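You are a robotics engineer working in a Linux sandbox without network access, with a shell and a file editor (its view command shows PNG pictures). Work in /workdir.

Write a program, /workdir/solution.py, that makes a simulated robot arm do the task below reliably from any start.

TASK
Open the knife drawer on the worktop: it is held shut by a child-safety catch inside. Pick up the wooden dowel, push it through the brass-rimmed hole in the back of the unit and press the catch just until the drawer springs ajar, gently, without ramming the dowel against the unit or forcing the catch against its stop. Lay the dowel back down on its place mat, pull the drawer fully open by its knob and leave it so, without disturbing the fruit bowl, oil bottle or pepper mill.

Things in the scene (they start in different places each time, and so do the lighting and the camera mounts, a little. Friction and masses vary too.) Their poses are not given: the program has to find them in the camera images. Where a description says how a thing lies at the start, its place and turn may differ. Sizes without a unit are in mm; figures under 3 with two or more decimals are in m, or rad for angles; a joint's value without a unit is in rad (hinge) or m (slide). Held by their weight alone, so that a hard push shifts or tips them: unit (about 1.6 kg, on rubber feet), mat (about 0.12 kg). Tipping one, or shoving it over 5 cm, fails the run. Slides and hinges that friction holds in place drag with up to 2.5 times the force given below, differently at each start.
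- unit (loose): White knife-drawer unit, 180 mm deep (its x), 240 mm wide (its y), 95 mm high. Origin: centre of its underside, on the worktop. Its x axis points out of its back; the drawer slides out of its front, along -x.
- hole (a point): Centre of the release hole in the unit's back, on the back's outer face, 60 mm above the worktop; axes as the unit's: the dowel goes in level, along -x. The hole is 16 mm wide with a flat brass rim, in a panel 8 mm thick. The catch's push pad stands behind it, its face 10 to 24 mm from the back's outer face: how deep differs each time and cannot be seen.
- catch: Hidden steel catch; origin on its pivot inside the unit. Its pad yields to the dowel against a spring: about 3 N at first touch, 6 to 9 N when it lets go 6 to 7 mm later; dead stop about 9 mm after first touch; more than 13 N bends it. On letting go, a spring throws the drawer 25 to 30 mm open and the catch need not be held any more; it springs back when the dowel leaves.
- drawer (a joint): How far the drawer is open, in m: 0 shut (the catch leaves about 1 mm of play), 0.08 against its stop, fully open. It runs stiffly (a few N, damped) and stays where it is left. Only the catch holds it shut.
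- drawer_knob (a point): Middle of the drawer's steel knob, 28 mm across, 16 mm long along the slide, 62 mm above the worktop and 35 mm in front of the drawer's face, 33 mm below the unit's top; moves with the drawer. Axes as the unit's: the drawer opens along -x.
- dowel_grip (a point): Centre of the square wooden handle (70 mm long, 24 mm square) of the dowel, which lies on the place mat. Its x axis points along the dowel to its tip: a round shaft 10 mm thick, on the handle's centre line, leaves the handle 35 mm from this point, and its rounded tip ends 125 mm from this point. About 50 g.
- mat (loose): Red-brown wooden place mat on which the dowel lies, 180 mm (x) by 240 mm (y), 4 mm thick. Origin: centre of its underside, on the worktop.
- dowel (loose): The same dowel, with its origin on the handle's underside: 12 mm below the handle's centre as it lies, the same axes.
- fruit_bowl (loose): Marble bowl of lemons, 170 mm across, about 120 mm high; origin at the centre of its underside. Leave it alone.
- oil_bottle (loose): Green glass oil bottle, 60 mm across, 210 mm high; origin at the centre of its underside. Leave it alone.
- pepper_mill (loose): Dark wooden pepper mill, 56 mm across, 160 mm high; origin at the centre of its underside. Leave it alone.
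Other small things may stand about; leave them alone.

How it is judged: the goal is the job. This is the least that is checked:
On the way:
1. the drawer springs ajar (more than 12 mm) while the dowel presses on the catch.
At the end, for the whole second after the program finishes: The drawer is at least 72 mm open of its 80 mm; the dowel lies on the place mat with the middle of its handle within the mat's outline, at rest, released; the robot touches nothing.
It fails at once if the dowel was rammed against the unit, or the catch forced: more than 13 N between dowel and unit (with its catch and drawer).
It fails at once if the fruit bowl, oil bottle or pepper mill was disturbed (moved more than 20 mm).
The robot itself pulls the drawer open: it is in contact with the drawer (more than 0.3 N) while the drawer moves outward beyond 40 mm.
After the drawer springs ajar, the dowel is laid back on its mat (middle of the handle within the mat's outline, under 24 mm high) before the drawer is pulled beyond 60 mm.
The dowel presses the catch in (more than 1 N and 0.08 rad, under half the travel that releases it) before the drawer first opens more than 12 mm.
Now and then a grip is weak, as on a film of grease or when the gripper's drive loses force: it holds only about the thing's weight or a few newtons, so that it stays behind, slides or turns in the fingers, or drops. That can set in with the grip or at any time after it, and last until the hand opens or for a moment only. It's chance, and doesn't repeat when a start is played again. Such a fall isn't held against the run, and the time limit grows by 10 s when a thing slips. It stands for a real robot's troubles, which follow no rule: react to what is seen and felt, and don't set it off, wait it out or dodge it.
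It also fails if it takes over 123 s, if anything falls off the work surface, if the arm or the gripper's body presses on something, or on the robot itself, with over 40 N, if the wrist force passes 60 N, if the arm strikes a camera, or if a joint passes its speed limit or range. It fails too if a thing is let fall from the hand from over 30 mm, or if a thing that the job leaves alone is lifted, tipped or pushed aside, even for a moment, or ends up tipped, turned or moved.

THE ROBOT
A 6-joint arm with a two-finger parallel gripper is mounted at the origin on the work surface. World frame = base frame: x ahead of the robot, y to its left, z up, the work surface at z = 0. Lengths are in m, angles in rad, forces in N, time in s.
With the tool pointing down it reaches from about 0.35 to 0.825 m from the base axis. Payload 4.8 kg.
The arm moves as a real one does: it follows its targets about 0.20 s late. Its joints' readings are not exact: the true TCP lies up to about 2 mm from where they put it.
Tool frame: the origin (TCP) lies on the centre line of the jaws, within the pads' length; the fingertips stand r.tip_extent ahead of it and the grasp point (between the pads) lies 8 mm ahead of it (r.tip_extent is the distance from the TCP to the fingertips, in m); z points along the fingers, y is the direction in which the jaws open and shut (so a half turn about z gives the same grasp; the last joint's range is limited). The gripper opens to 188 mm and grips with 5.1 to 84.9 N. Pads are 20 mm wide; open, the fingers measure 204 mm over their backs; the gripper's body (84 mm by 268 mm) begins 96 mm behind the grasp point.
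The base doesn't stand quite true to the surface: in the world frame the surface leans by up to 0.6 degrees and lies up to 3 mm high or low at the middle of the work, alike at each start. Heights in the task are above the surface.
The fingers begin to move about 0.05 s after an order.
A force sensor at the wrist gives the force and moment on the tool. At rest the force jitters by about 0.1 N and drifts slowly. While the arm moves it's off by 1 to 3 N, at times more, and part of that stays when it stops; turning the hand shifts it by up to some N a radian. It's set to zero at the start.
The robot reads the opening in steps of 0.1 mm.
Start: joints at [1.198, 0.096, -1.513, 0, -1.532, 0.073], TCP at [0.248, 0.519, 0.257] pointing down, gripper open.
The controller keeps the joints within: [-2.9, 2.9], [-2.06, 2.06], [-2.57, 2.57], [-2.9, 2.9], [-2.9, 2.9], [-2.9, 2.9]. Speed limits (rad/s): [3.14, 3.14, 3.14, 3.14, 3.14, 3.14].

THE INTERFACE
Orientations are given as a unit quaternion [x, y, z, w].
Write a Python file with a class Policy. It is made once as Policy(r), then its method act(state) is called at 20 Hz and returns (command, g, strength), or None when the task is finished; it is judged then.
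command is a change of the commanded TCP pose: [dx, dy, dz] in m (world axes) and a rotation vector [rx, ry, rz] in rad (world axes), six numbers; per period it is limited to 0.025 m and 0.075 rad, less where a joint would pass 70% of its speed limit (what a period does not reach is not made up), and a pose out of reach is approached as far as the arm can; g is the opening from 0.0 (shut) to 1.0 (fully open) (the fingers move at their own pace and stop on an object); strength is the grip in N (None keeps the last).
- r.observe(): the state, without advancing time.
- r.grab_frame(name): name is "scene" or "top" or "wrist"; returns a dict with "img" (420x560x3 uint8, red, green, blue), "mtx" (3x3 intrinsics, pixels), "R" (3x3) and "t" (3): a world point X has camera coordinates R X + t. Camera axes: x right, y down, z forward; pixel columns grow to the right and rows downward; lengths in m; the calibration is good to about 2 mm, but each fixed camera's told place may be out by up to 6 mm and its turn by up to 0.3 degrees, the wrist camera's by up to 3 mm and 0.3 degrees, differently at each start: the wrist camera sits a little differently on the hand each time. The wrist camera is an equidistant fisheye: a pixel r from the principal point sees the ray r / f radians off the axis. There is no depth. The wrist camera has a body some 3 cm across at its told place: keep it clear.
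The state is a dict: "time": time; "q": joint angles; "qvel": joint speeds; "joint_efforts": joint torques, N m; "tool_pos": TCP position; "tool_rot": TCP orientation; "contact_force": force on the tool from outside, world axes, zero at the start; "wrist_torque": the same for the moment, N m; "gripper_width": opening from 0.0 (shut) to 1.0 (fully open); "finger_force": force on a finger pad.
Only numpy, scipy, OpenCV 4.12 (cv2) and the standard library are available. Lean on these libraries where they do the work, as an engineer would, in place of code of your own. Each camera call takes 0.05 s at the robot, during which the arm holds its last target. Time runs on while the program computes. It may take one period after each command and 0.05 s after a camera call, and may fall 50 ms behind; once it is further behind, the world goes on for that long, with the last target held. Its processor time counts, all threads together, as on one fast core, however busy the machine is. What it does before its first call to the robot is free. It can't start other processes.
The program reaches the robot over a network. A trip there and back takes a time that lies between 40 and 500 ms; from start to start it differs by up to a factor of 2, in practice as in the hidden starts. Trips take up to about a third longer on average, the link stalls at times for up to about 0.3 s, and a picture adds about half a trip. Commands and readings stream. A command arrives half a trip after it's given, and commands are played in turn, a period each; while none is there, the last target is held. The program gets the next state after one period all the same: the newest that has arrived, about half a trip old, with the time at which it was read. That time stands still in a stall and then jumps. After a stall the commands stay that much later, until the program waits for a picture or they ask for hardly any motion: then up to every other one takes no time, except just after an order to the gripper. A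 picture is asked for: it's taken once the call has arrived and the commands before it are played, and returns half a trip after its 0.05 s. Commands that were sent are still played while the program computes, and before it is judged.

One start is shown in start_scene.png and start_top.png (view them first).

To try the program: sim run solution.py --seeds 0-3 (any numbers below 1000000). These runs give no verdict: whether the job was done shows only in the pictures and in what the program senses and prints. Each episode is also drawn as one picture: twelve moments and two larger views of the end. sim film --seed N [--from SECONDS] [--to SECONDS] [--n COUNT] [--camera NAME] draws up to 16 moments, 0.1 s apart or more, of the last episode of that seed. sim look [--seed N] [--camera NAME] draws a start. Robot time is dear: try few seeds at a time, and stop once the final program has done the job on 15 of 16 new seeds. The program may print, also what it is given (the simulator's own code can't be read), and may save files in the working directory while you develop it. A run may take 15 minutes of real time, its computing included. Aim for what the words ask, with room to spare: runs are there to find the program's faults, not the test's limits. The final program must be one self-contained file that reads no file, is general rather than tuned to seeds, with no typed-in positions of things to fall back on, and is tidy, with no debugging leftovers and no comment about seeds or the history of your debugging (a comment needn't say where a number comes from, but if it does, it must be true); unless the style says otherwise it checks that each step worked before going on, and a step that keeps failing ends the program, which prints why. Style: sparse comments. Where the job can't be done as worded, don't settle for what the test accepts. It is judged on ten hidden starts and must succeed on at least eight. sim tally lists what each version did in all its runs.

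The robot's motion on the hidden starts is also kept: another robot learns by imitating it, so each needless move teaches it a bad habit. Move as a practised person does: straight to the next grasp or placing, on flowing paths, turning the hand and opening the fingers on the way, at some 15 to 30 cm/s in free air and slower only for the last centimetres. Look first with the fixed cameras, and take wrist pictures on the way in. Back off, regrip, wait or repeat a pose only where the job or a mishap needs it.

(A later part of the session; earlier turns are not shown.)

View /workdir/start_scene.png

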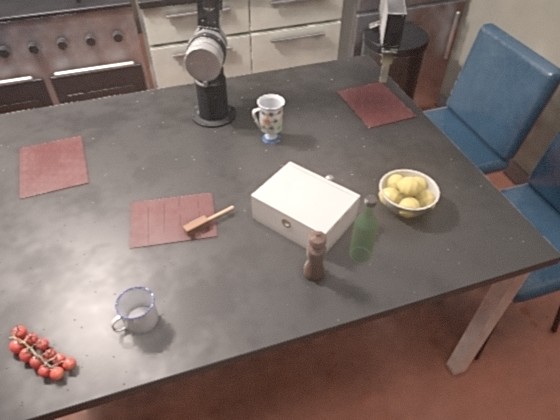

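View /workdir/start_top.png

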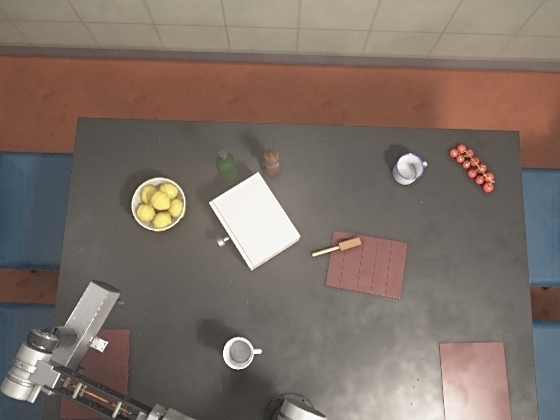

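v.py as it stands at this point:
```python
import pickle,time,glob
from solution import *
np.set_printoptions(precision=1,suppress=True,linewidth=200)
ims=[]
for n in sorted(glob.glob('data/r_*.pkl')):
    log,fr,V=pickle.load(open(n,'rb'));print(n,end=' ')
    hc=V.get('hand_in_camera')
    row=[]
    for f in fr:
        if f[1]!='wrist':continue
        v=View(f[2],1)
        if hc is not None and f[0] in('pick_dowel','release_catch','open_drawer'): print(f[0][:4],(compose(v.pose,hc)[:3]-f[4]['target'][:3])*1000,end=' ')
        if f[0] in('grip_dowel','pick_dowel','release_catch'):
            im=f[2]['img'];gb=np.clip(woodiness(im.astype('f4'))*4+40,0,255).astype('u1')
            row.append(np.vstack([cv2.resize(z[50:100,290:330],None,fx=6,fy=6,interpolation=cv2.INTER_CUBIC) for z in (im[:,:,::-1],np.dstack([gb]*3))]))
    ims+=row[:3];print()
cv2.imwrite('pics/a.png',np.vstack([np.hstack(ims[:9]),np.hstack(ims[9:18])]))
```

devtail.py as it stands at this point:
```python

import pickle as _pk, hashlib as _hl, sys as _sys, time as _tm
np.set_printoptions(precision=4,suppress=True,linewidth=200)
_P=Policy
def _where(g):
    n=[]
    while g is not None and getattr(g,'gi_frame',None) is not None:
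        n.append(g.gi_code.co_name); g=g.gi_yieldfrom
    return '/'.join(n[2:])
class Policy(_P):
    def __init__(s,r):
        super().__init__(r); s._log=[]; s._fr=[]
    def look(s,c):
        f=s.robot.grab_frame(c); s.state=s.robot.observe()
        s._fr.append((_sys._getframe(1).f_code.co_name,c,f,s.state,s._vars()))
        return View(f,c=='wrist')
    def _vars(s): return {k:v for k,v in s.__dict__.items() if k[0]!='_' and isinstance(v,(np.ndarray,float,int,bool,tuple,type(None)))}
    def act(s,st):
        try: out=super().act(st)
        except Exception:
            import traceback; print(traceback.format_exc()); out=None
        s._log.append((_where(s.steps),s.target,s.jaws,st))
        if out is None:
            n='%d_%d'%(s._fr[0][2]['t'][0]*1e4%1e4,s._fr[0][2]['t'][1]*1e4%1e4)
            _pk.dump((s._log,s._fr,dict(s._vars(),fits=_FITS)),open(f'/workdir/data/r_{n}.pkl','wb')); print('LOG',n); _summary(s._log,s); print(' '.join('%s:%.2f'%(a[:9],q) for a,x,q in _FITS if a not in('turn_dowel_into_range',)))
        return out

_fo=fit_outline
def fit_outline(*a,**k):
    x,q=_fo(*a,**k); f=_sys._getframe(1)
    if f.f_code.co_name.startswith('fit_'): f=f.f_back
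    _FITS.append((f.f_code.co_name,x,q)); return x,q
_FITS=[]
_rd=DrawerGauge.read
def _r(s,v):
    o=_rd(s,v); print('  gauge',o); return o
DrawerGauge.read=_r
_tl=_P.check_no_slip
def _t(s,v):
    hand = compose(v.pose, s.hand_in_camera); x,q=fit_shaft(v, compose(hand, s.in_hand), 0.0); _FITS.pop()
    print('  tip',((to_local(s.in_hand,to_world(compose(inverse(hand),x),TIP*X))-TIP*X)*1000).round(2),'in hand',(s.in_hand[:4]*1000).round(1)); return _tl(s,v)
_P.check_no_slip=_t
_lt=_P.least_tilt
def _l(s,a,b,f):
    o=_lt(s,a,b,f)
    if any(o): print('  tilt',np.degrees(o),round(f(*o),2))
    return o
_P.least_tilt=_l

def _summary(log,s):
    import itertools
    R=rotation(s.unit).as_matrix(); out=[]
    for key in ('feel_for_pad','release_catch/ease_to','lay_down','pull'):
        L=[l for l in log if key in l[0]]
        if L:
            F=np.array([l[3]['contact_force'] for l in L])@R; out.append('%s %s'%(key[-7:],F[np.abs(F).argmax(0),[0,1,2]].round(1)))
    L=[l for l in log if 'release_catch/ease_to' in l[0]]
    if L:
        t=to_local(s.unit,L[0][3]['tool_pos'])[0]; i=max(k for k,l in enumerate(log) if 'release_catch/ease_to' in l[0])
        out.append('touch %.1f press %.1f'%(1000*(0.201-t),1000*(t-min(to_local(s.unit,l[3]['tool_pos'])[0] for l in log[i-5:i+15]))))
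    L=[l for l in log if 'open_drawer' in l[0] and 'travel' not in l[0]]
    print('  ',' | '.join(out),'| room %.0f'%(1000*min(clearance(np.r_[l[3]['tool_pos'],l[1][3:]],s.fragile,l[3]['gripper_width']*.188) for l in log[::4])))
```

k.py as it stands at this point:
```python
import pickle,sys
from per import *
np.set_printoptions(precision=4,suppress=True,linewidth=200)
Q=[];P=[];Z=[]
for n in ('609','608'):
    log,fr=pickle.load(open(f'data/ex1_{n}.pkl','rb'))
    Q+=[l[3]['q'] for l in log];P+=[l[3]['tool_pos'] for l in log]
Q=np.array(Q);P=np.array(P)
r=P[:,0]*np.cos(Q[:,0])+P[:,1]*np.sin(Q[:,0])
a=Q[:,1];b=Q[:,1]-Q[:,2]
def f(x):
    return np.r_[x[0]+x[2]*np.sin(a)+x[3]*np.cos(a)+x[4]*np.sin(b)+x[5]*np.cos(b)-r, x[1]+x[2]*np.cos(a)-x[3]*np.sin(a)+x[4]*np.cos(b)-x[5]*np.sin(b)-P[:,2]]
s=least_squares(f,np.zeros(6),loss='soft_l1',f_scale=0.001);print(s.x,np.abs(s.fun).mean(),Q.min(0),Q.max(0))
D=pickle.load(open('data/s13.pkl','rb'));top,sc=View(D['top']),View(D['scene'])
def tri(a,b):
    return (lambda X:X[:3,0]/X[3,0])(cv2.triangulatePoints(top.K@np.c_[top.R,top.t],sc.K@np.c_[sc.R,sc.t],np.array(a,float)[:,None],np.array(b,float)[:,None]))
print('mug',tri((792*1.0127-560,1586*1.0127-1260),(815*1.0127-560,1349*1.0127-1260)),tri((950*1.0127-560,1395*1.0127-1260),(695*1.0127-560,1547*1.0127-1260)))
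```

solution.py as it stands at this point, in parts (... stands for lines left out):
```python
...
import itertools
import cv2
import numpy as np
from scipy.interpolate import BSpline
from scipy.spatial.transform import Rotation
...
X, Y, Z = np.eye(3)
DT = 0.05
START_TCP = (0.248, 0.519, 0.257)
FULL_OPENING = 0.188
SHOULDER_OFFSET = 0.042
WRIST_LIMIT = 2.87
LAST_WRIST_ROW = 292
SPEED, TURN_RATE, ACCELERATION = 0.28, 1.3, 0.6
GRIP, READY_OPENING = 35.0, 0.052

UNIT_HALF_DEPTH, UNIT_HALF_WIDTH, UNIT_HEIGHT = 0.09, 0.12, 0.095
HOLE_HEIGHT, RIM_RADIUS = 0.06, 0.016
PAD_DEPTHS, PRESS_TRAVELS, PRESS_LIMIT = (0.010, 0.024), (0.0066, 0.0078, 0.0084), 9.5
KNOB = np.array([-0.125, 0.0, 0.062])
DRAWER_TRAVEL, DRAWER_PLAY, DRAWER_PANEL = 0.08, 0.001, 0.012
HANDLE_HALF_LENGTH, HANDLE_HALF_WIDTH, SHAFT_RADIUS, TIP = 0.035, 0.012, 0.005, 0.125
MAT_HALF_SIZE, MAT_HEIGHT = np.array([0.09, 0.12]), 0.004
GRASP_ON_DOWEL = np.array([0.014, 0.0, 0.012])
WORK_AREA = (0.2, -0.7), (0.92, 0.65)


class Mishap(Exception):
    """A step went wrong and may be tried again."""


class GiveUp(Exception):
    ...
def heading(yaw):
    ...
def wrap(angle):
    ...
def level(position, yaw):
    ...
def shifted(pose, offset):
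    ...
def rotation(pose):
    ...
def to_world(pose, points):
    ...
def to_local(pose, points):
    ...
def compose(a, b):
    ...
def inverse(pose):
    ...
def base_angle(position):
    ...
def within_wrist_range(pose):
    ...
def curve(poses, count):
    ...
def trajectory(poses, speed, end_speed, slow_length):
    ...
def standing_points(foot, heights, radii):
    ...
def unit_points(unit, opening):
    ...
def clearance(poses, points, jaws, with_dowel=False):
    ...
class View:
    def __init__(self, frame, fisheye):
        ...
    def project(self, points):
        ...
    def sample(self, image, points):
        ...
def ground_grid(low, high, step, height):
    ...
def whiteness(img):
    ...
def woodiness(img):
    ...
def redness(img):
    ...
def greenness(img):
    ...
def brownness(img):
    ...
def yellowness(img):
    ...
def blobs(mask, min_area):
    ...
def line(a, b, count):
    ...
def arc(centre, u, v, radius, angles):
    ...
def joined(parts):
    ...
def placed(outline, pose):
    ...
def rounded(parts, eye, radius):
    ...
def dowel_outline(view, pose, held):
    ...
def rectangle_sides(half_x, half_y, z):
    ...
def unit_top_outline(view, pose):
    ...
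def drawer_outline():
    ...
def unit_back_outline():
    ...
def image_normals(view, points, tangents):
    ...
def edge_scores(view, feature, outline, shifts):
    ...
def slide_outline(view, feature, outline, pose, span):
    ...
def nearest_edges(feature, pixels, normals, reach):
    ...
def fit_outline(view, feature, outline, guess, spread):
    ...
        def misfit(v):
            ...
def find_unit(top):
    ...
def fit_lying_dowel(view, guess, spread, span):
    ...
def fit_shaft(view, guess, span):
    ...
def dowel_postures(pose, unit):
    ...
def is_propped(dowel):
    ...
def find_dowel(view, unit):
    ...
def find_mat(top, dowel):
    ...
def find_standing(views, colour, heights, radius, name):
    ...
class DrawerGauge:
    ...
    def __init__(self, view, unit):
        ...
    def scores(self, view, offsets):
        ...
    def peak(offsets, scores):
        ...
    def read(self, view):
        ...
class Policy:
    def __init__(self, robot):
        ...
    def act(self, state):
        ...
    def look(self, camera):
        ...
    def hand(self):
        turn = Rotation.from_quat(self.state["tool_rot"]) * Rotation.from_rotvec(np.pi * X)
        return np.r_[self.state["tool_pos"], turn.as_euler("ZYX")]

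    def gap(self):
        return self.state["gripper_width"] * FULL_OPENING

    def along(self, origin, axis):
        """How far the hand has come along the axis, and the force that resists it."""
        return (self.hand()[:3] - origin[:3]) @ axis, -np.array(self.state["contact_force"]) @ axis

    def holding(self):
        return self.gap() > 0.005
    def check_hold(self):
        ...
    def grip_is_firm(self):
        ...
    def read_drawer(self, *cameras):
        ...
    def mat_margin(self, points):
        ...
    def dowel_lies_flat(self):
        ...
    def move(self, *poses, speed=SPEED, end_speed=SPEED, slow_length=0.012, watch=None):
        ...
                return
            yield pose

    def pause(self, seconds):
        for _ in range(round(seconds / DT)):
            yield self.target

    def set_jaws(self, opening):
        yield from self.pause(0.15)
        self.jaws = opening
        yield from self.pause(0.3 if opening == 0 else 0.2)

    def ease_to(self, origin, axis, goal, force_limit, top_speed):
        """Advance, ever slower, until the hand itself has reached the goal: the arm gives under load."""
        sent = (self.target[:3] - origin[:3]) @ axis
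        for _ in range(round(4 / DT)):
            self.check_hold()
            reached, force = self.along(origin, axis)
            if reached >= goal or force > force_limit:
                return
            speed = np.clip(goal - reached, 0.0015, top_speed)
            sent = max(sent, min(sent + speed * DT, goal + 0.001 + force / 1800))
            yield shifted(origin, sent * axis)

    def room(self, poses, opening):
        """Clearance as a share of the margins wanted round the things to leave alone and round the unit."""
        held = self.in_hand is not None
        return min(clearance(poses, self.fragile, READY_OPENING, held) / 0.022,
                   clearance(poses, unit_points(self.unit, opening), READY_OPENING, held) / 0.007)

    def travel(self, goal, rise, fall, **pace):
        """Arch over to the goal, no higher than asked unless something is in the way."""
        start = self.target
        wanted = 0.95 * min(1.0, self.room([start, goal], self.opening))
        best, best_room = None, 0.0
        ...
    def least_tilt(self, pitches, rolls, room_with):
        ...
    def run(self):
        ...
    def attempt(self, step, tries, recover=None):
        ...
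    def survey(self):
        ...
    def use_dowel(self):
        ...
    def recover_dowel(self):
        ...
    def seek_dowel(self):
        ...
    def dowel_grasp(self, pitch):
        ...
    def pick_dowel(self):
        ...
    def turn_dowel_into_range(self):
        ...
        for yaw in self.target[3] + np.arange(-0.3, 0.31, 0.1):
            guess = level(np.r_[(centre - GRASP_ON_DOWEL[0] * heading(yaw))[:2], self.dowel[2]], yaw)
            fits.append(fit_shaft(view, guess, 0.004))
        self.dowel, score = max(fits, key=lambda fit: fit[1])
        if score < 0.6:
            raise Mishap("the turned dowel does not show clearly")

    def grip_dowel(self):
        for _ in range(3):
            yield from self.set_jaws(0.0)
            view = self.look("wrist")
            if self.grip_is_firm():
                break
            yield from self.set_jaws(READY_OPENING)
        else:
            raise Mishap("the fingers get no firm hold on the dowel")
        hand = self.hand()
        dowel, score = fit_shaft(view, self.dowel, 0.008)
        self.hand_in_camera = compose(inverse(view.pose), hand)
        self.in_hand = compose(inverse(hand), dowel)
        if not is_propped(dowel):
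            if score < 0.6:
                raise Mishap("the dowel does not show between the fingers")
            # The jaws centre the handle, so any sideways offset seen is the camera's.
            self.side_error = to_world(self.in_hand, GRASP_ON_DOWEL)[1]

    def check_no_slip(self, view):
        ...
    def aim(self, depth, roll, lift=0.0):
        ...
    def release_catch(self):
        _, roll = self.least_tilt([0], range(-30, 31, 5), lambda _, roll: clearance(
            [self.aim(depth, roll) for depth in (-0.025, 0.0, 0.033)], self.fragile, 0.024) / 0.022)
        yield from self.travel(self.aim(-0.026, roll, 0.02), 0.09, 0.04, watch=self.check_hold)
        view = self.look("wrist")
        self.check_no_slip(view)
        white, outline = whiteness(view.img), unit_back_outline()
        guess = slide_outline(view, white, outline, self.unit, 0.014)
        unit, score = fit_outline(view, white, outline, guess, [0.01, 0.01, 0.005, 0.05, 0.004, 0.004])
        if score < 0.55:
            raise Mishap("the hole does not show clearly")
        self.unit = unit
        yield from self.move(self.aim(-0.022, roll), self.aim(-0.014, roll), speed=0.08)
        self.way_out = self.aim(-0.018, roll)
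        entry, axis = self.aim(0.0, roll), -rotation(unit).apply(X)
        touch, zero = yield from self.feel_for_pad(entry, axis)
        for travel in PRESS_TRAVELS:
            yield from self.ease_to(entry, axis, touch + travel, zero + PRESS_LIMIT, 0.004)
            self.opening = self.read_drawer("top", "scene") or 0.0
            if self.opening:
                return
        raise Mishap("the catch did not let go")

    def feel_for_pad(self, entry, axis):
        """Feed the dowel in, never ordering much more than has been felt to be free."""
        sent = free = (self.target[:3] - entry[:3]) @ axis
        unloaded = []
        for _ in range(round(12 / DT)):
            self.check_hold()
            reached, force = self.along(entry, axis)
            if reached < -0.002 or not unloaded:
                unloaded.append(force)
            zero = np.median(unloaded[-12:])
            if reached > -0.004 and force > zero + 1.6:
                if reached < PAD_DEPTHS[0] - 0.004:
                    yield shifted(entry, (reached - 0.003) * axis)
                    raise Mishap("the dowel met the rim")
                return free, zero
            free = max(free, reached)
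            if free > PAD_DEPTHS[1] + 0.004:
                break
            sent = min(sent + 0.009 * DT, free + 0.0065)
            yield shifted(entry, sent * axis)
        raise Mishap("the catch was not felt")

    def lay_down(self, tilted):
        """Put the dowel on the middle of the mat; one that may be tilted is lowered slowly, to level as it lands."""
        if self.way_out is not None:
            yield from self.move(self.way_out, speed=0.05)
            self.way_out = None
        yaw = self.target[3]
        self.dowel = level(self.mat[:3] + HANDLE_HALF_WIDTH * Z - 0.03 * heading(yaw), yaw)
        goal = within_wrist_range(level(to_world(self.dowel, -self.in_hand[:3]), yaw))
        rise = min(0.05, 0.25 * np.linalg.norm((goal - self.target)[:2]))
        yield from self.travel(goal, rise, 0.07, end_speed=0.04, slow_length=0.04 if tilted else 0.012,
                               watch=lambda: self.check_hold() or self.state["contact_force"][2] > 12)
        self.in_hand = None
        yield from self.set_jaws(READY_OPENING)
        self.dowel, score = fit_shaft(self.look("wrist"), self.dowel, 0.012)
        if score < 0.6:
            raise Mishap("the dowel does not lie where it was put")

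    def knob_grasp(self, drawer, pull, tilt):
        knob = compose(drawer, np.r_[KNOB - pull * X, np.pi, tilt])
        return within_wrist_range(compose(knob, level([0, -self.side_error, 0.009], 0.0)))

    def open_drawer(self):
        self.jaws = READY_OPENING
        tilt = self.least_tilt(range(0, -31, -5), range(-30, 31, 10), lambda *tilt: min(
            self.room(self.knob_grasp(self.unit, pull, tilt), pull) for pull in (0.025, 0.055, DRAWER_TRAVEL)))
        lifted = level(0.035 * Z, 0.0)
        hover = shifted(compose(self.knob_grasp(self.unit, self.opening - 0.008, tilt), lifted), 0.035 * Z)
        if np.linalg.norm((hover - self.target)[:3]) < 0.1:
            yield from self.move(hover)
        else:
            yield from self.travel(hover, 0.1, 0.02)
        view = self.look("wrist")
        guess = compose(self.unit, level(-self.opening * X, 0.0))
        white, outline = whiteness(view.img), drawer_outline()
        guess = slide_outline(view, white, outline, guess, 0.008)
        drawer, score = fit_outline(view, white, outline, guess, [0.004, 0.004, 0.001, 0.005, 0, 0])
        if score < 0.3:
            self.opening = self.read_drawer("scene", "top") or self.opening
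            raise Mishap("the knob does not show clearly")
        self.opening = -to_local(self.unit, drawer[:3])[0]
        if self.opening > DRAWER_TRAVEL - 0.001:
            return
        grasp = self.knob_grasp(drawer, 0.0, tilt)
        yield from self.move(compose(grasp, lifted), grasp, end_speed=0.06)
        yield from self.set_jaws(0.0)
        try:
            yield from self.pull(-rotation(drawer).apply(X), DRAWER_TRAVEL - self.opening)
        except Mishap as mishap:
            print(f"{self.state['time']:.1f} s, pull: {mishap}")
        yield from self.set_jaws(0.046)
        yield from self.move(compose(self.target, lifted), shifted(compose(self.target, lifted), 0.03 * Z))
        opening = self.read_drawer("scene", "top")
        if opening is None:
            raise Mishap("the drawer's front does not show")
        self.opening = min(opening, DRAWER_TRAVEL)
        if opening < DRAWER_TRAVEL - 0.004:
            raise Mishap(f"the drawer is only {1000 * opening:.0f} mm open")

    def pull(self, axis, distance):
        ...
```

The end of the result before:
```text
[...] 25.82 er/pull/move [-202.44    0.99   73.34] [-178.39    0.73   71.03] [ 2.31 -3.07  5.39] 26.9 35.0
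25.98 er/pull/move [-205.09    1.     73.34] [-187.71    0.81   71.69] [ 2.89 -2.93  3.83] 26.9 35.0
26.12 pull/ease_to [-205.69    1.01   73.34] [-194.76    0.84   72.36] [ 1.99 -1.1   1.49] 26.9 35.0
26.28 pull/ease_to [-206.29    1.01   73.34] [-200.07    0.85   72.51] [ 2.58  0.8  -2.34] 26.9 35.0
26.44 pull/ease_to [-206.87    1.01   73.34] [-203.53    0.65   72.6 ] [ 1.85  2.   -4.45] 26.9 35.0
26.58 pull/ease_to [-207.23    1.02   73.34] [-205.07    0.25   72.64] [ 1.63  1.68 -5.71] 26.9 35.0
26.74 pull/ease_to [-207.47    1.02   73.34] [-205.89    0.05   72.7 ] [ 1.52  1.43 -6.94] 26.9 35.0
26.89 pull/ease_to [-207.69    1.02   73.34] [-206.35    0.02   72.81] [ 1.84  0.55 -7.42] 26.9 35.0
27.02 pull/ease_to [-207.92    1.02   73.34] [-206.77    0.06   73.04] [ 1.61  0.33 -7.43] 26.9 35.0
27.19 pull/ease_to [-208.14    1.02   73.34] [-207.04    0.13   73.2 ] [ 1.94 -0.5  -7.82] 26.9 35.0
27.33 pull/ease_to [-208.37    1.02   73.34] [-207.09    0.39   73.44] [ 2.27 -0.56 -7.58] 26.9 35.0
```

```bash
cd /workdir; python3 - <<'E'
s=open('solution.py').read()
def rep(a,b):
    global s
    assert s.count(a)==1,(s.count(a),a)
    s=s.replace(a,b)
rep('''    def grip_dowel(self):
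        for _ in range(3):
            yield from self.set_jaws(0.0)
            view = self.look("wrist")
            if self.grip_is_firm():
                break
            yield from self.set_jaws(READY_OPENING)
        else:
            raise Mishap("the fingers get no firm hold on the dowel")
''','''    def grip_dowel(self):
        view = yield from self.grip()
''')
rep('''    def set_jaws(self, opening):
        yield from self.pause(0.15)
        self.jaws = opening
        yield from self.pause(0.3 if opening == 0 else 0.2)
''','''    def set_jaws(self, opening):
        yield from self.pause(0.2)
        self.jaws = opening
        yield from self.pause(0.3 if opening == 0 else 0.15)

    def grip(self):
        """Close the fingers, again if they don't hold firmly; gives the wrist picture of the grip."""
        for _ in range(3):
            yield from self.set_jaws(0.0)
            view = self.look("wrist")
            if self.grip_is_firm():
                return view
            yield from self.set_jaws(READY_OPENING)
        raise Mishap("the fingers get no firm hold")

    def giving_way(self, poses, axis, zero):
        """Follow the poses, but yield to forces across the axis."""
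        give = np.zeros(3)
        for pose in poses:
            force = self.force() - zero
            give += 0.25 * (0.00012 * (force - (force @ axis) * axis) - give)
            yield shifted(pose, give)
''')
rep('''    def along(self, origin, axis):''','''    def force(self):
        return np.array(self.state["contact_force"])

    def along(self, origin, axis):''')
rep('-np.array(self.state["contact_force"]) @ axis','-self.force() @ axis')
rep('self.state["contact_force"][2] > 12','self.force()[2] > 12')
rep("force_limit, top_speed):","force_limit):")
rep("np.clip(goal - reached, 0.0015, top_speed)","np.clip(goal - reached, 0.0017, 0.004)")
rep("zero + PRESS_LIMIT, 0.004)","zero + PRESS_LIMIT)")
a=s.index("    def open_drawer(")
s=s[:a]+'''    def knob_hover(self, tilt):
        return shifted(compose(self.knob_grasp(self.unit, self.opening - 0.008, tilt), BACKED_OFF), 0.035 * Z)

    def see_drawer(self):
        guess = compose(self.unit, level(-self.opening * X, 0.0))
        view = self.look("wrist")
        white, outline = whiteness(view.img), drawer_outline()
        guess = slide_outline(view, white, outline, guess, 0.008)
        drawer, score = fit_outline(view, white, outline, guess, [0.004, 0.004, 0.001, 0.005, 0, 0])
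        if score < 0.45:
            self.opening = min(self.read_drawer("scene", "top") or self.opening, DRAWER_TRAVEL)
            raise Mishap("the drawer's front is not where it should be")
        self.opening = -to_local(self.unit, drawer[:3])[0]
        return drawer

    def open_drawer(self):
        self.jaws = READY_OPENING
        tilt = self.least_tilt(range(0, -31, -5), range(-30, 31, 10), lambda *tilt: min(
            self.room(self.knob_grasp(self.unit, pull, tilt), pull) for pull in (0.025, 0.055, DRAWER_TRAVEL)))
        hover = self.knob_hover(tilt)
        if np.linalg.norm((hover - self.target)[:2]) < 0.07:
            yield from self.move(np.r_[self.target[:2], hover[2:]], hover)
        else:
            yield from self.travel(hover, 0.1, 0.02)
        drawer = self.see_drawer()
        if self.opening > FULLY_OPEN:
            return
        grasp = self.knob_grasp(drawer, 0.0, tilt)
        yield from self.move(compose(grasp, BACKED_OFF), grasp, end_speed=0.06)
        yield from self.grip()
        axis = -rotation(drawer).apply(X)
        yield from self.giving_way(self.pull(axis, DRAWER_TRAVEL - self.opening), axis, self.force())
        self.jaws, self.opening = READY_OPENING, DRAWER_TRAVEL
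        yield from self.pause(0.2)
        yield from self.move(compose(self.target, BACKED_OFF), self.knob_hover(tilt))
        self.see_drawer()
        if self.opening < FULLY_OPEN:
            raise Mishap(f"the drawer is only {1000 * self.opening:.0f} mm open")

    def pull(self, axis, distance):
        # Start from where the closing jaws have drawn the hand, so as not to bear on the unit.
        origin = np.r_[self.hand()[:3], self.target[3:]]
        yield from self.move(origin, shifted(origin, distance * axis), speed=0.05, end_speed=0.025,
                             slow_length=0.008, watch=lambda: not self.holding())
        drag = self.along(origin, axis)[1]
        yield from self.ease_to(origin, axis, distance, drag + 3)
'''
rep('''            self.check_hold()
            reached, force = self.along(origin, axis)
            if reached >= goal or force > force_limit:''','''            reached, force = self.along(origin, axis)
            if reached >= goal or force > force_limit or not self.holding():''')
rep('''            if self.opening:
                return
''','''            if self.opening:
                return
            self.check_hold()
''')
rep("DRAWER_PANEL = 0.08, 0.001, 0.012\n","DRAWER_PANEL, FULLY_OPEN = 0.08, 0.001, 0.012, 0.0775\n")
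rep("WORK_AREA =","BACKED_OFF = np.array([0.0, 0.0, 0.035, 0.0, 0.0, 0.0])\nWORK_AREA =")
open('solution.py','w').write(s)
s=open('devtail.py').read()
s=s.replace("'lay_down','pull')","'lay_down','giving_way')").replace("| room %.0f'","| open %.1f'%(1000*s.opening),'| room %.0f'")
open('devtail.py','w').write(s)
E
cat solution.py devtail.py > dev.py; sim run dev.py --seeds 20-27 | grep -v drawn| tee out.txt
```

```text
seed 20: ran (28.72 s, 0.16 s of it while the program computed)
  peaks (forces smoothed over 0.04 s; joint_speed as a share of its limit): {'wrist_N': 8.78, 'joint_speed': 0.39}
  printed:
      tip [-0.06  0.56  0.  ] in hand [-14.1  -1.  -12.7  -1.6]
      gauge 0.025250000000000012
    done: the drawer is open and the dowel is on its mat
    LOG 277_6264
       for_pad [ 1.4 -1.2 -1.2] | ease_to [ 5.6 -0.6  1. ] | ay_down [ 6.  -4.4 -1.9] | ing_way [ 4.6 -5.6  7.6] | touch 17.3 press 7.1 | open 79.6 | room 110
    find_unit:1.00 find_dowe:1.00 find_mat:1.00 pick_dowe:1.00 grip_dowe:1.00 check_no_:1.00 release_c:0.99 lay_down:1.00 see_drawe:0.81 see_drawe:0.71
seed 21: ran (31.1 s, 0.17 s of it while the program computed)
  peaks (forces smoothed over 0.04 s; joint_speed as a share of its limit): {'wrist_N': 5.53, 'joint_speed': 0.24}
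  printed:
      tip [-0.11 -0.08 -0.  ] in hand [-13.2  -1.1 -12.8  -2.2]
      gauge 0.025750000000000012
    done: the drawer is open and the dowel is on its mat
    LOG 509_6536
       for_pad [ 1.2  0.7 -0.9] | ease_to [5.4 1.2 0.7] | ay_down [-7.   5.  -2.4] | ing_way [3.4 3.5 4.8] | touch 18.0 press 7.7 | open 81.0 | room 43
    find_unit:1.00 find_dowe:0.95 find_mat:1.00 pick_dowe:1.00 grip_dowe:1.00 check_no_:1.00 release_c:0.94 lay_down:1.00 see_drawe:0.87 see_drawe:0.76
seed 22: ran (10.3 s, 0.29 s of it while the program computed)
  peaks (forces smoothed over 0.04 s; joint_speed as a share of its limit): {'wrist_N': 2.39, 'joint_speed': 0.31}
  printed:
    giving up: there is no room for the hand
    LOG 342_6349
        | open 0.0 | room 245
    find_unit:1.00 find_dowe:1.00 find_mat:1.00 pick_dowe:1.00 grip_dowe:1.00
seed 23: ran (28.41 s, 0.14 s of it while the program computed)
  peaks (forces smoothed over 0.04 s; joint_speed as a share of its limit): {'wrist_N': 9.94, 'joint_speed': 0.29}
  printed:
      tip [-0.08 -0.16 -0.  ] in hand [-14.9  -1.2 -12.8  -4.5]
      gauge 0.025500000000000012
    done: the drawer is open and the dowel is on its mat
    LOG 335_6211
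       for_pad [-1.1 -0.7 -1.6] | ease_to [ 5.  -0.6 -0.8] | ay_down [ 5.3  1.8 -2.1] | ing_way [ 6.   3.6 10.1] | touch 18.3 press 7.5 | open 79.3 | room 38
    find_unit:1.00 find_dowe:0.79 find_dowe:0.79 find_dowe:0.53 find_dowe:0.79 find_mat:1.00 pick_dowe:1.00 grip_dowe:1.00 check_no_:1.00 release_c:0.98 lay_down:1.00 see_drawe:0.81 see_drawe:0.78
seed 24: ran (29.4 s, 0.19 s of it while the program computed)
  peaks (forces smoothed over 0.04 s; joint_speed as a share of its limit): {'wrist_N': 7.1, 'joint_speed': 0.35}
  printed:
      tip [ 0.32 -0.34  0.  ] in hand [-15.3   1.5 -13.2   9.7]
      gauge 0.025000000000000012
    done: the drawer is open and the dowel is on its mat
    LOG 596_6345
       for_pad [ 1.6 -0.8 -1.7] | ease_to [5.7 1.2 1. ] | ay_down [ 5.7 -3.7 -2.5] | ing_way [5.5 2.3 7. ] | touch 15.9 press 7.1 | open 80.3 | room 37
    find_unit:0.72 find_dowe:1.00 find_mat:0.99 pick_dowe:1.00 grip_dowe:1.00 check_no_:1.00 release_c:0.88 lay_down:1.00 see_drawe:0.90 see_drawe:0.64
seed 25: ran (29.97 s, 0.15 s of it while the program computed)
  peaks (forces smoothed over 0.04 s; joint_speed as a share of its limit): {'wrist_N': 8.88, 'joint_speed': 0.26}
  printed:
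      tip [-0.21  0.31  0.  ] in hand [-14.4   1.4 -12.9  -0.8]
      gauge 0.025000000000000012
    done: the drawer is open and the dowel is on its mat
    LOG 606_6095
       for_pad [ 0.7 -0.8 -1. ] | ease_to [5.2 0.7 1.6] | ay_down [-8.6  4.5 -1.9] | ing_way [3.7 3.1 9. ] | touch 16.1 press 7.3 | open 80.9 | room 95
    find_unit:1.00 find_dowe:0.95 find_mat:0.96 pick_dowe:1.00 grip_dowe:1.00 check_no_:1.00 release_c:0.99 lay_down:1.00 see_drawe:0.77 see_drawe:0.77
seed 26: ran (30.01 s, 0.15 s of it while the program computed)
  peaks (forces smoothed over 0.04 s; joint_speed as a share of its limit): {'wrist_N': 7.73, 'joint_speed': 0.25}
  printed:
      tip [0.18 0.12 0.  ] in hand [-12.6  -0.  -12.8  -3.6]
      gauge 0.024500000000000008
    done: the drawer is open and the dowel is on its mat
    LOG 465_6255
       for_pad [-1.6  1.6 -2.1] | ease_to [ 6.   1.6 -1.1] | ay_down [ 5.8  3.7 -3.2] | ing_way [ 3.7 -0.7  6.6] | touch 13.2 press 7.1 | open 79.7 | room 29
    find_unit:0.98 find_dowe:0.91 find_mat:1.00 pick_dowe:1.00 grip_dowe:1.00 check_no_:1.00 release_c:0.89 lay_down:1.00 see_drawe:0.89 see_drawe:0.90
seed 27: ran (32.22 s, 0.17 s of it while the program computed)
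  peaks (forces smoothed over 0.04 s; joint_speed as a share of its limit): {'wrist_N': 7.53, 'joint_speed': 0.39}
  printed:
      tip [-0.04 -0.2  -0.  ] in hand [-14.7  -2.6 -12.8  -3. ]
      gauge 0.02500000000000001
    done: the drawer is open and the dowel is on its mat
    LOG 428_6219
       for_pad [ 0.9 -0.8 -1. ] | ease_to [ 5.1  1.  -1. ] | ay_down [ 5.3 -3.  -2.2] | ing_way [3.7 2.3 7. ] | touch 25.4 press 7.3 | open 81.0 | room 91
    find_unit:1.00 find_dowe:0.95 find_mat:0.99 pick_dowe:1.00 grip_dowe:1.00 check_no_:1.00 release_c:0.98 lay_down:1.00 see_drawe:0.81 see_drawe:0.66
8 run
```

```bash
cd /workdir; cat > v.py <<'E'
import pickle,time
from solution import *
np.set_printoptions(precision=3,suppress=True,linewidth=200)
log,fr,V=pickle.load(open('data/r_342_6349.pkl','rb'))
s=Policy(None);s.__dict__.update(V)
print(s.unit,[ (s.fragile[168*k:168*k+168].mean(0),to_local(s.unit,s.fragile[168*k:168*k+168].mean(0))) for k in range(3)])
for r in range(-50,51,5):print(r,np.array([clearance(s.aim(d,np.radians(r)),s.fragile,.024) for d in (-.025,0,.033)])*1000)
cv2.imwrite('pics/a.png',cv2.resize(np.hstack([fr[k][2]['img'][:,:,::-1] for k in (0,1)]),None,fx=1.8,fy=1.8))
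E
python3 v.py
```

View /workdir/pics/a.png

```text
[0.599 0.123 0.    5.656 0.    0.   ] [(array([0.769, 0.258, 0.12 ]), array([0.058, 0.209, 0.12 ])), (array([0.784, 0.038, 0.095]), array([0.199, 0.039, 0.095])), (array([0.639, 0.438, 0.075]), array([-0.153,  0.278,  0.075]))]
-50 [0.    0.    4.092]
-45 [0.    0.    2.092]
-40 [0.    0.    0.022]
-35 [0. 0. 0.]
-30 [0. 0. 0.]
-25 [0. 0. 0.]
-20 [0. 0. 0.]
-15 [0. 0. 0.]
-10 [0. 0. 0.]
-5 [0. 0. 0.]
0 [0. 0. 0.]
5 [0. 0. 0.]
10 [0. 0. 0.]
15 [0. 0. 0.]
20 [0. 0. 0.]
25 [0. 0. 0.]
30 [0. 0. 0.]
35 [0. 0. 0.]
40 [0. 0. 0.]
45 [0. 0. 0.]
50 [0. 0. 0.]
```

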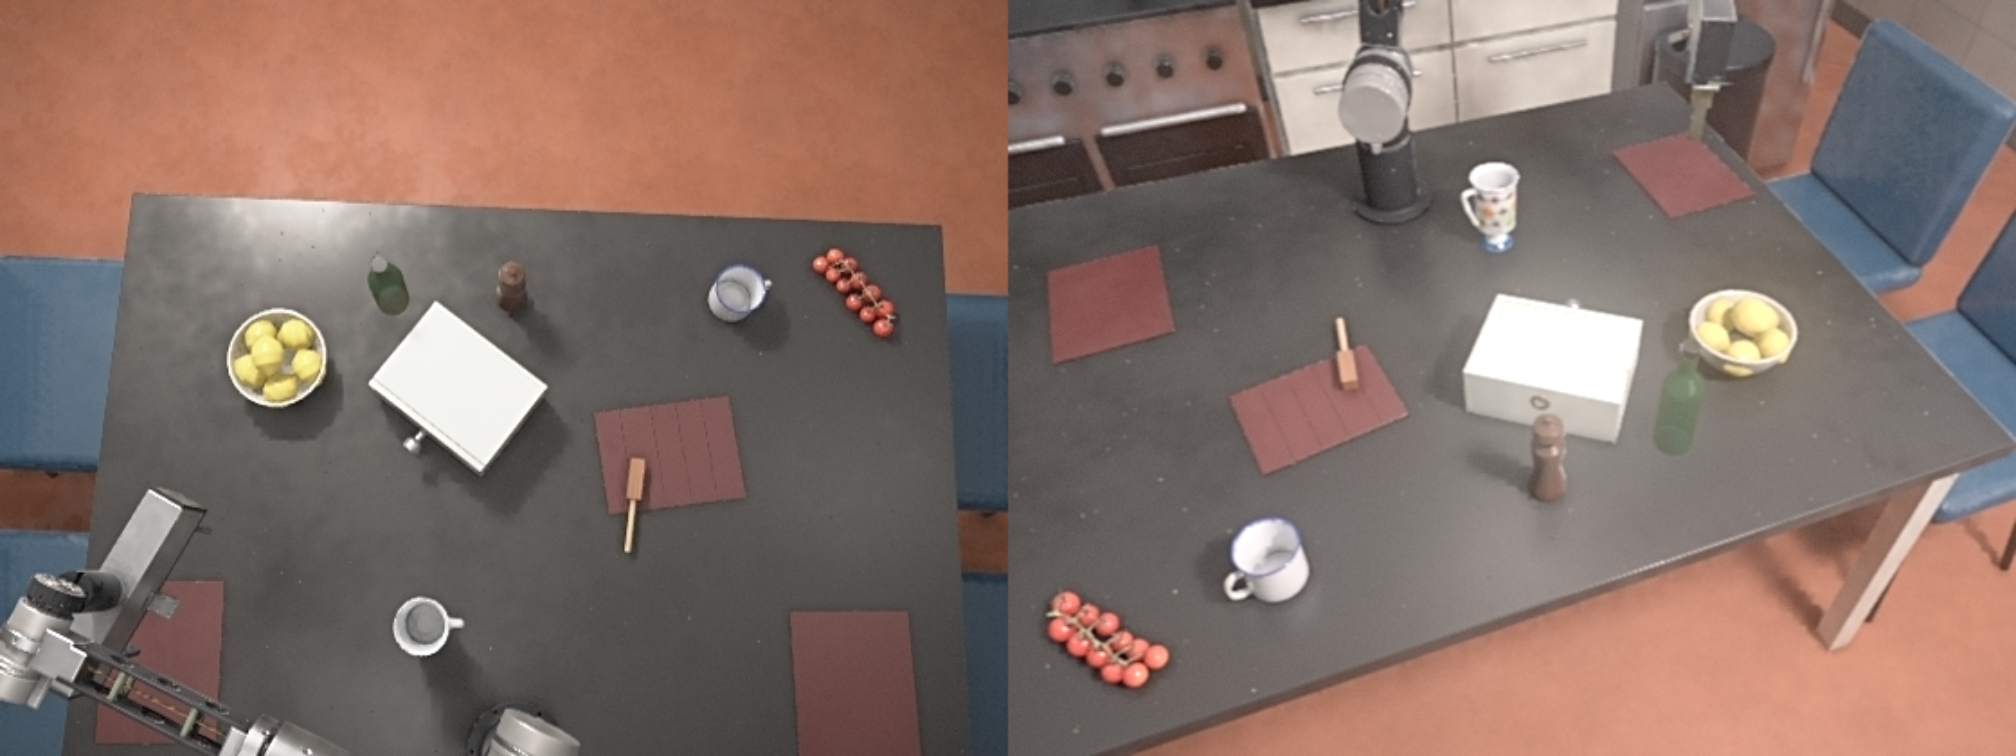

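```bash
cd /workdir; time (seq 100 219 | xargs -P 4 -I{} sim look --seed {} --camera top >/dev/null); cat > v.py <<'E'
import pickle,time
from solution import *
np.set_printoptions(precision=3,suppress=True,linewidth=200)
d=pickle.load(open('data/s13.pkl','rb'))['top'];rows=[]
for i in range(100,220):
    f=dict(d,img=cv2.imread(f'pics/look_{i}.png')[:,:,::-1]);v=View(f,0)
    try:
        u=find_unit(v);dw=find_dowel(v,u);m=find_mat(v,dw)
        b=find_standing([v], greenness, (0.01, 0.05, 0.09, 0.13), 0.03, "oil bottle")
        mi=find_standing([v], brownness, (0.01, 0.055, 0.1, 0.145), 0.028, "pepper mill")
    except Exception as e: print(i,'FAIL',repr(e));continue
    B,M=to_local(u,b),to_local(u,mi);rows.append([i,*u[:2],np.degrees(wrap(u[3])),*B[:2],*M[:2],*dw[:2],*mi[:2]])
    if (M[1]<.1 and M[0]>.09) or (B[0]<-.1 and B[1]<.13) or (B[0]>.1 and B[1]<.2):print(np.array(rows[-1]))
rows=np.array(rows);print(rows.min(0),rows.max(0),sep='\n');np.save('data/lay.npy',rows)
E
python3 v.py
```

```text
[100.      0.685   0.158 -70.956  -0.105   0.254   0.163   0.082   0.505  -0.46    0.815   0.03 ]
[101.      0.649   0.112 -56.948  -0.058   0.2     0.158   0.084   0.456  -0.311   0.805   0.025]
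[103.      0.599   0.179 -44.454   0.019   0.21    0.213   0.071   0.575  -0.369   0.8     0.08 ]
[105.      0.634   0.183 -57.661  -0.139   0.167   0.163   0.064   0.467  -0.391   0.775   0.08 ]
[107.      0.647   0.112 -68.472  -0.131   0.194   0.227  -0.344   0.414  -0.238   0.41   -0.225]
[109.      0.64    0.007 -83.705  -0.256   0.129  -0.112   0.198   0.53   -0.351   0.825   0.14 ]
[110.      0.652   0.183 -39.797   0.022   0.19    0.173  -0.016   0.498  -0.483   0.775   0.06 ]
[116.      0.509   0.217 -48.43    0.104   0.196   0.278   0.122   0.524  -0.354   0.785   0.09 ]
[117.      0.615   0.135 -28.721   0.06    0.192   0.21    0.001   0.586  -0.395   0.8     0.035]
[121.      0.64    0.154 -39.121   0.005   0.193   0.183   0.054   0.503  -0.379   0.815   0.08 ]

real	1m16.376s
user	0m3.589s
sys	0m0.789s
[ WARN:0@3.789] global loadsave.cpp:275 findDecoder imread_('pics/look_123.png'): can't open/read file: check file path/integrity
Traceback (most recent call last):
  File "/workdir/v.py", line 6, in <module>
    f=dict(d,img=cv2.imread(f'pics/look_{i}.png')[:,:,::-1]);v=View(f,0)
                 ~~~~~~~~~~~~~~~~~~~~~~~~~~~~~~~~^^^^^^^^^^
TypeError: 'NoneType' object is not subscriptable
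```

```bash
cd /workdir; ls pics/look_* | wc -l; sim look --seed 123 --camera top; python3 - <<'E'
import cv2,numpy as np
I=[cv2.imread(f'/workdir/pics/look_{i}.png')[90:330,100:480] for i in (100,101,103,105,107,110,117,121)]
cv2.imwrite('/workdir/pics/a.png',cv2.resize(np.vstack([np.hstack(I[:4]),np.hstack(I[4:])]),None,fx=1.4,fy=1.4))
E
```

View /workdir/pics/a.png

```text
122
picture: /workdir/pics/look_123.png
```

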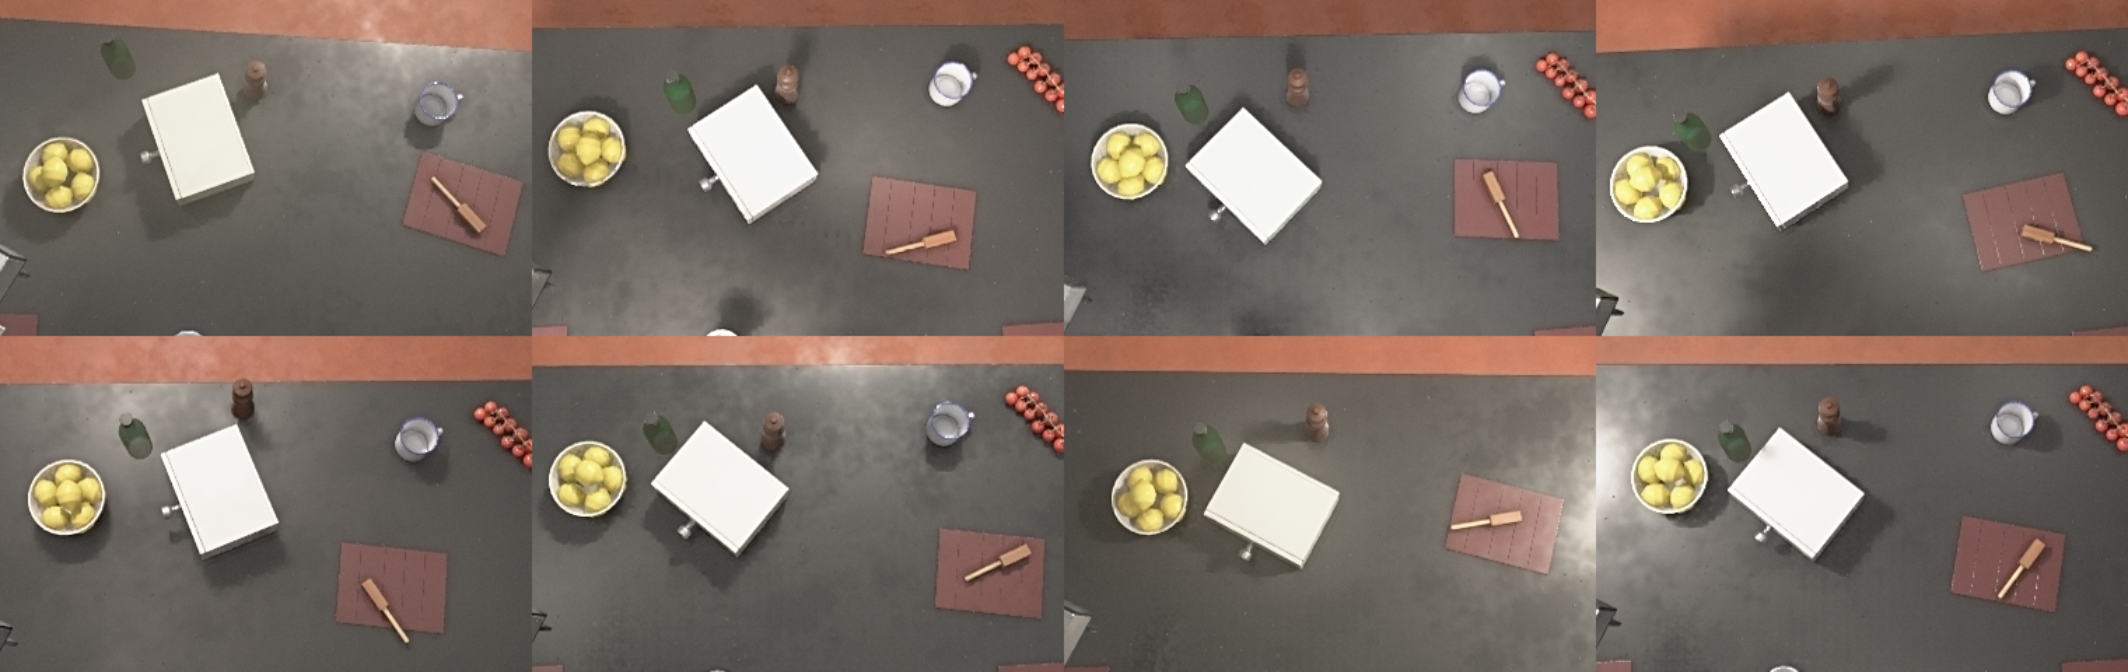

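```bash
cd /workdir; sed -i 's/range(100,220)/range(3,123)/' v.py; python3 v.py
```

```text
[  4.      0.593   0.14  -37.335   0.101   0.184   0.194   0.054   0.513  -0.224   0.78    0.065]
[  5.      0.647   0.2   -61.829   0.105   0.185   0.145   0.079   0.509  -0.271   0.785   0.11 ]
[ 19.      0.619   0.1   -27.759   0.054   0.243   0.145   0.059   0.482  -0.213   0.775   0.085]
[ 25.      0.538   0.057 -65.423  -0.072   0.282   0.394  -0.189   0.539  -0.394   0.53   -0.38 ]
[ 27.      0.651   0.189 -58.601  -0.084   0.249   0.182   0.023   0.525  -0.39    0.765   0.045]
[ 28.      0.616   0.13  -57.602  -0.019   0.194   0.315  -0.278   0.554  -0.291   0.55   -0.285]
[ 30.      0.592   0.129 -54.885  -0.012   0.201   0.18    0.091   0.362  -0.377   0.77    0.035]
[ 35.      0.62    0.161 -44.675  -0.009   0.186   0.146   0.094   0.462  -0.413   0.79    0.125]
[ 38.      0.57    0.131 -47.011  -0.01    0.215   0.192   0.094   0.406  -0.429   0.77    0.055]
[ 40.      0.644  -0.079 -87.599  -0.291   0.094  -0.162   0.188   0.552  -0.361   0.825   0.09 ]
[ 48.      0.619   0.13  -37.688   0.018   0.191   0.139   0.076   0.435  -0.306   0.775   0.105]
[ 51.      0.525   0.152 -26.75    0.175   0.142   0.22    0.052   0.372  -0.388   0.745   0.1  ]
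[ 59.      0.644   0.006 -76.679  -0.239   0.114   0.066   0.165   0.469  -0.316   0.82   -0.02 ]
[ 60.      0.565   0.21  -46.091   0.071   0.21    0.265   0.044   0.458  -0.343   0.78    0.05 ]
[ 63.      0.651   0.163 -36.432   0.183   0.113   0.152  -0.022   0.44   -0.47    0.76    0.055]
[ 68.      0.657   0.084 -54.013  -0.054   0.216   0.341  -0.466   0.485  -0.484   0.48   -0.465]
[ 72.      0.537   0.051 -30.685   0.101   0.257   0.18    0.066   0.534  -0.203   0.725   0.015]
[ 73.      0.588   0.19  -49.426   0.031   0.206   0.195   0.098   0.437  -0.427   0.79    0.105]
[ 77.      0.516   0.179 -36.47    0.102   0.189   0.252   0.045   0.558  -0.42    0.745   0.065]
[ 85.      0.623   0.084 -59.848  -0.108   0.204   0.293  -0.191   0.614  -0.281   0.605  -0.265]
[ 86.      0.632   0.155 -54.578  -0.067   0.235   0.28   -0.313   0.551  -0.263   0.54   -0.255]
[ 87.      0.547   0.194 -25.46    0.158   0.175   0.247   0.035   0.678  -0.239   0.785   0.12 ]
[ 99.      0.652  -0.012 -75.56   -0.3     0.127  -0.112   0.176   0.502  -0.42    0.795   0.14 ]
[100.      0.685   0.158 -70.956  -0.105   0.254   0.163   0.082   0.505  -0.46    0.815   0.03 ]
[101.      0.649   0.112 -56.948  -0.058   0.2     0.158   0.084   0.456  -0.311   0.805   0.025]
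[103.      0.599   0.179 -44.454   0.019   0.21    0.213   0.071   0.575  -0.369   0.8     0.08 ]
[105.      0.634   0.183 -57.661  -0.139   0.167   0.163   0.064   0.467  -0.391   0.775   0.08 ]
[107.      0.647   0.112 -68.472  -0.131   0.194   0.227  -0.344   0.414  -0.238   0.41   -0.225]
[109.      0.64    0.007 -83.705  -0.256   0.129  -0.112   0.198   0.53   -0.351   0.825   0.14 ]
[110.      0.652   0.183 -39.797   0.022   0.19    0.173  -0.016   0.498  -0.483   0.775   0.06 ]
[116.      0.509   0.217 -48.43    0.104   0.196   0.278   0.122   0.524  -0.354   0.785   0.09 ]
[117.      0.615   0.135 -28.721   0.06    0.192   0.21    0.001   0.586  -0.395   0.8     0.035]
[121.      0.64    0.154 -39.121   0.005   0.193   0.183   0.054   0.503  -0.379   0.815   0.08 ]
[  3.      0.448  -0.092 -94.448  -0.3     0.094  -0.176  -0.466   0.317  -0.545   0.41   -0.465]
[122.      0.69    0.217 -25.46    0.183   0.402   0.394   0.348   0.678  -0.17    0.89    0.19 ]
```

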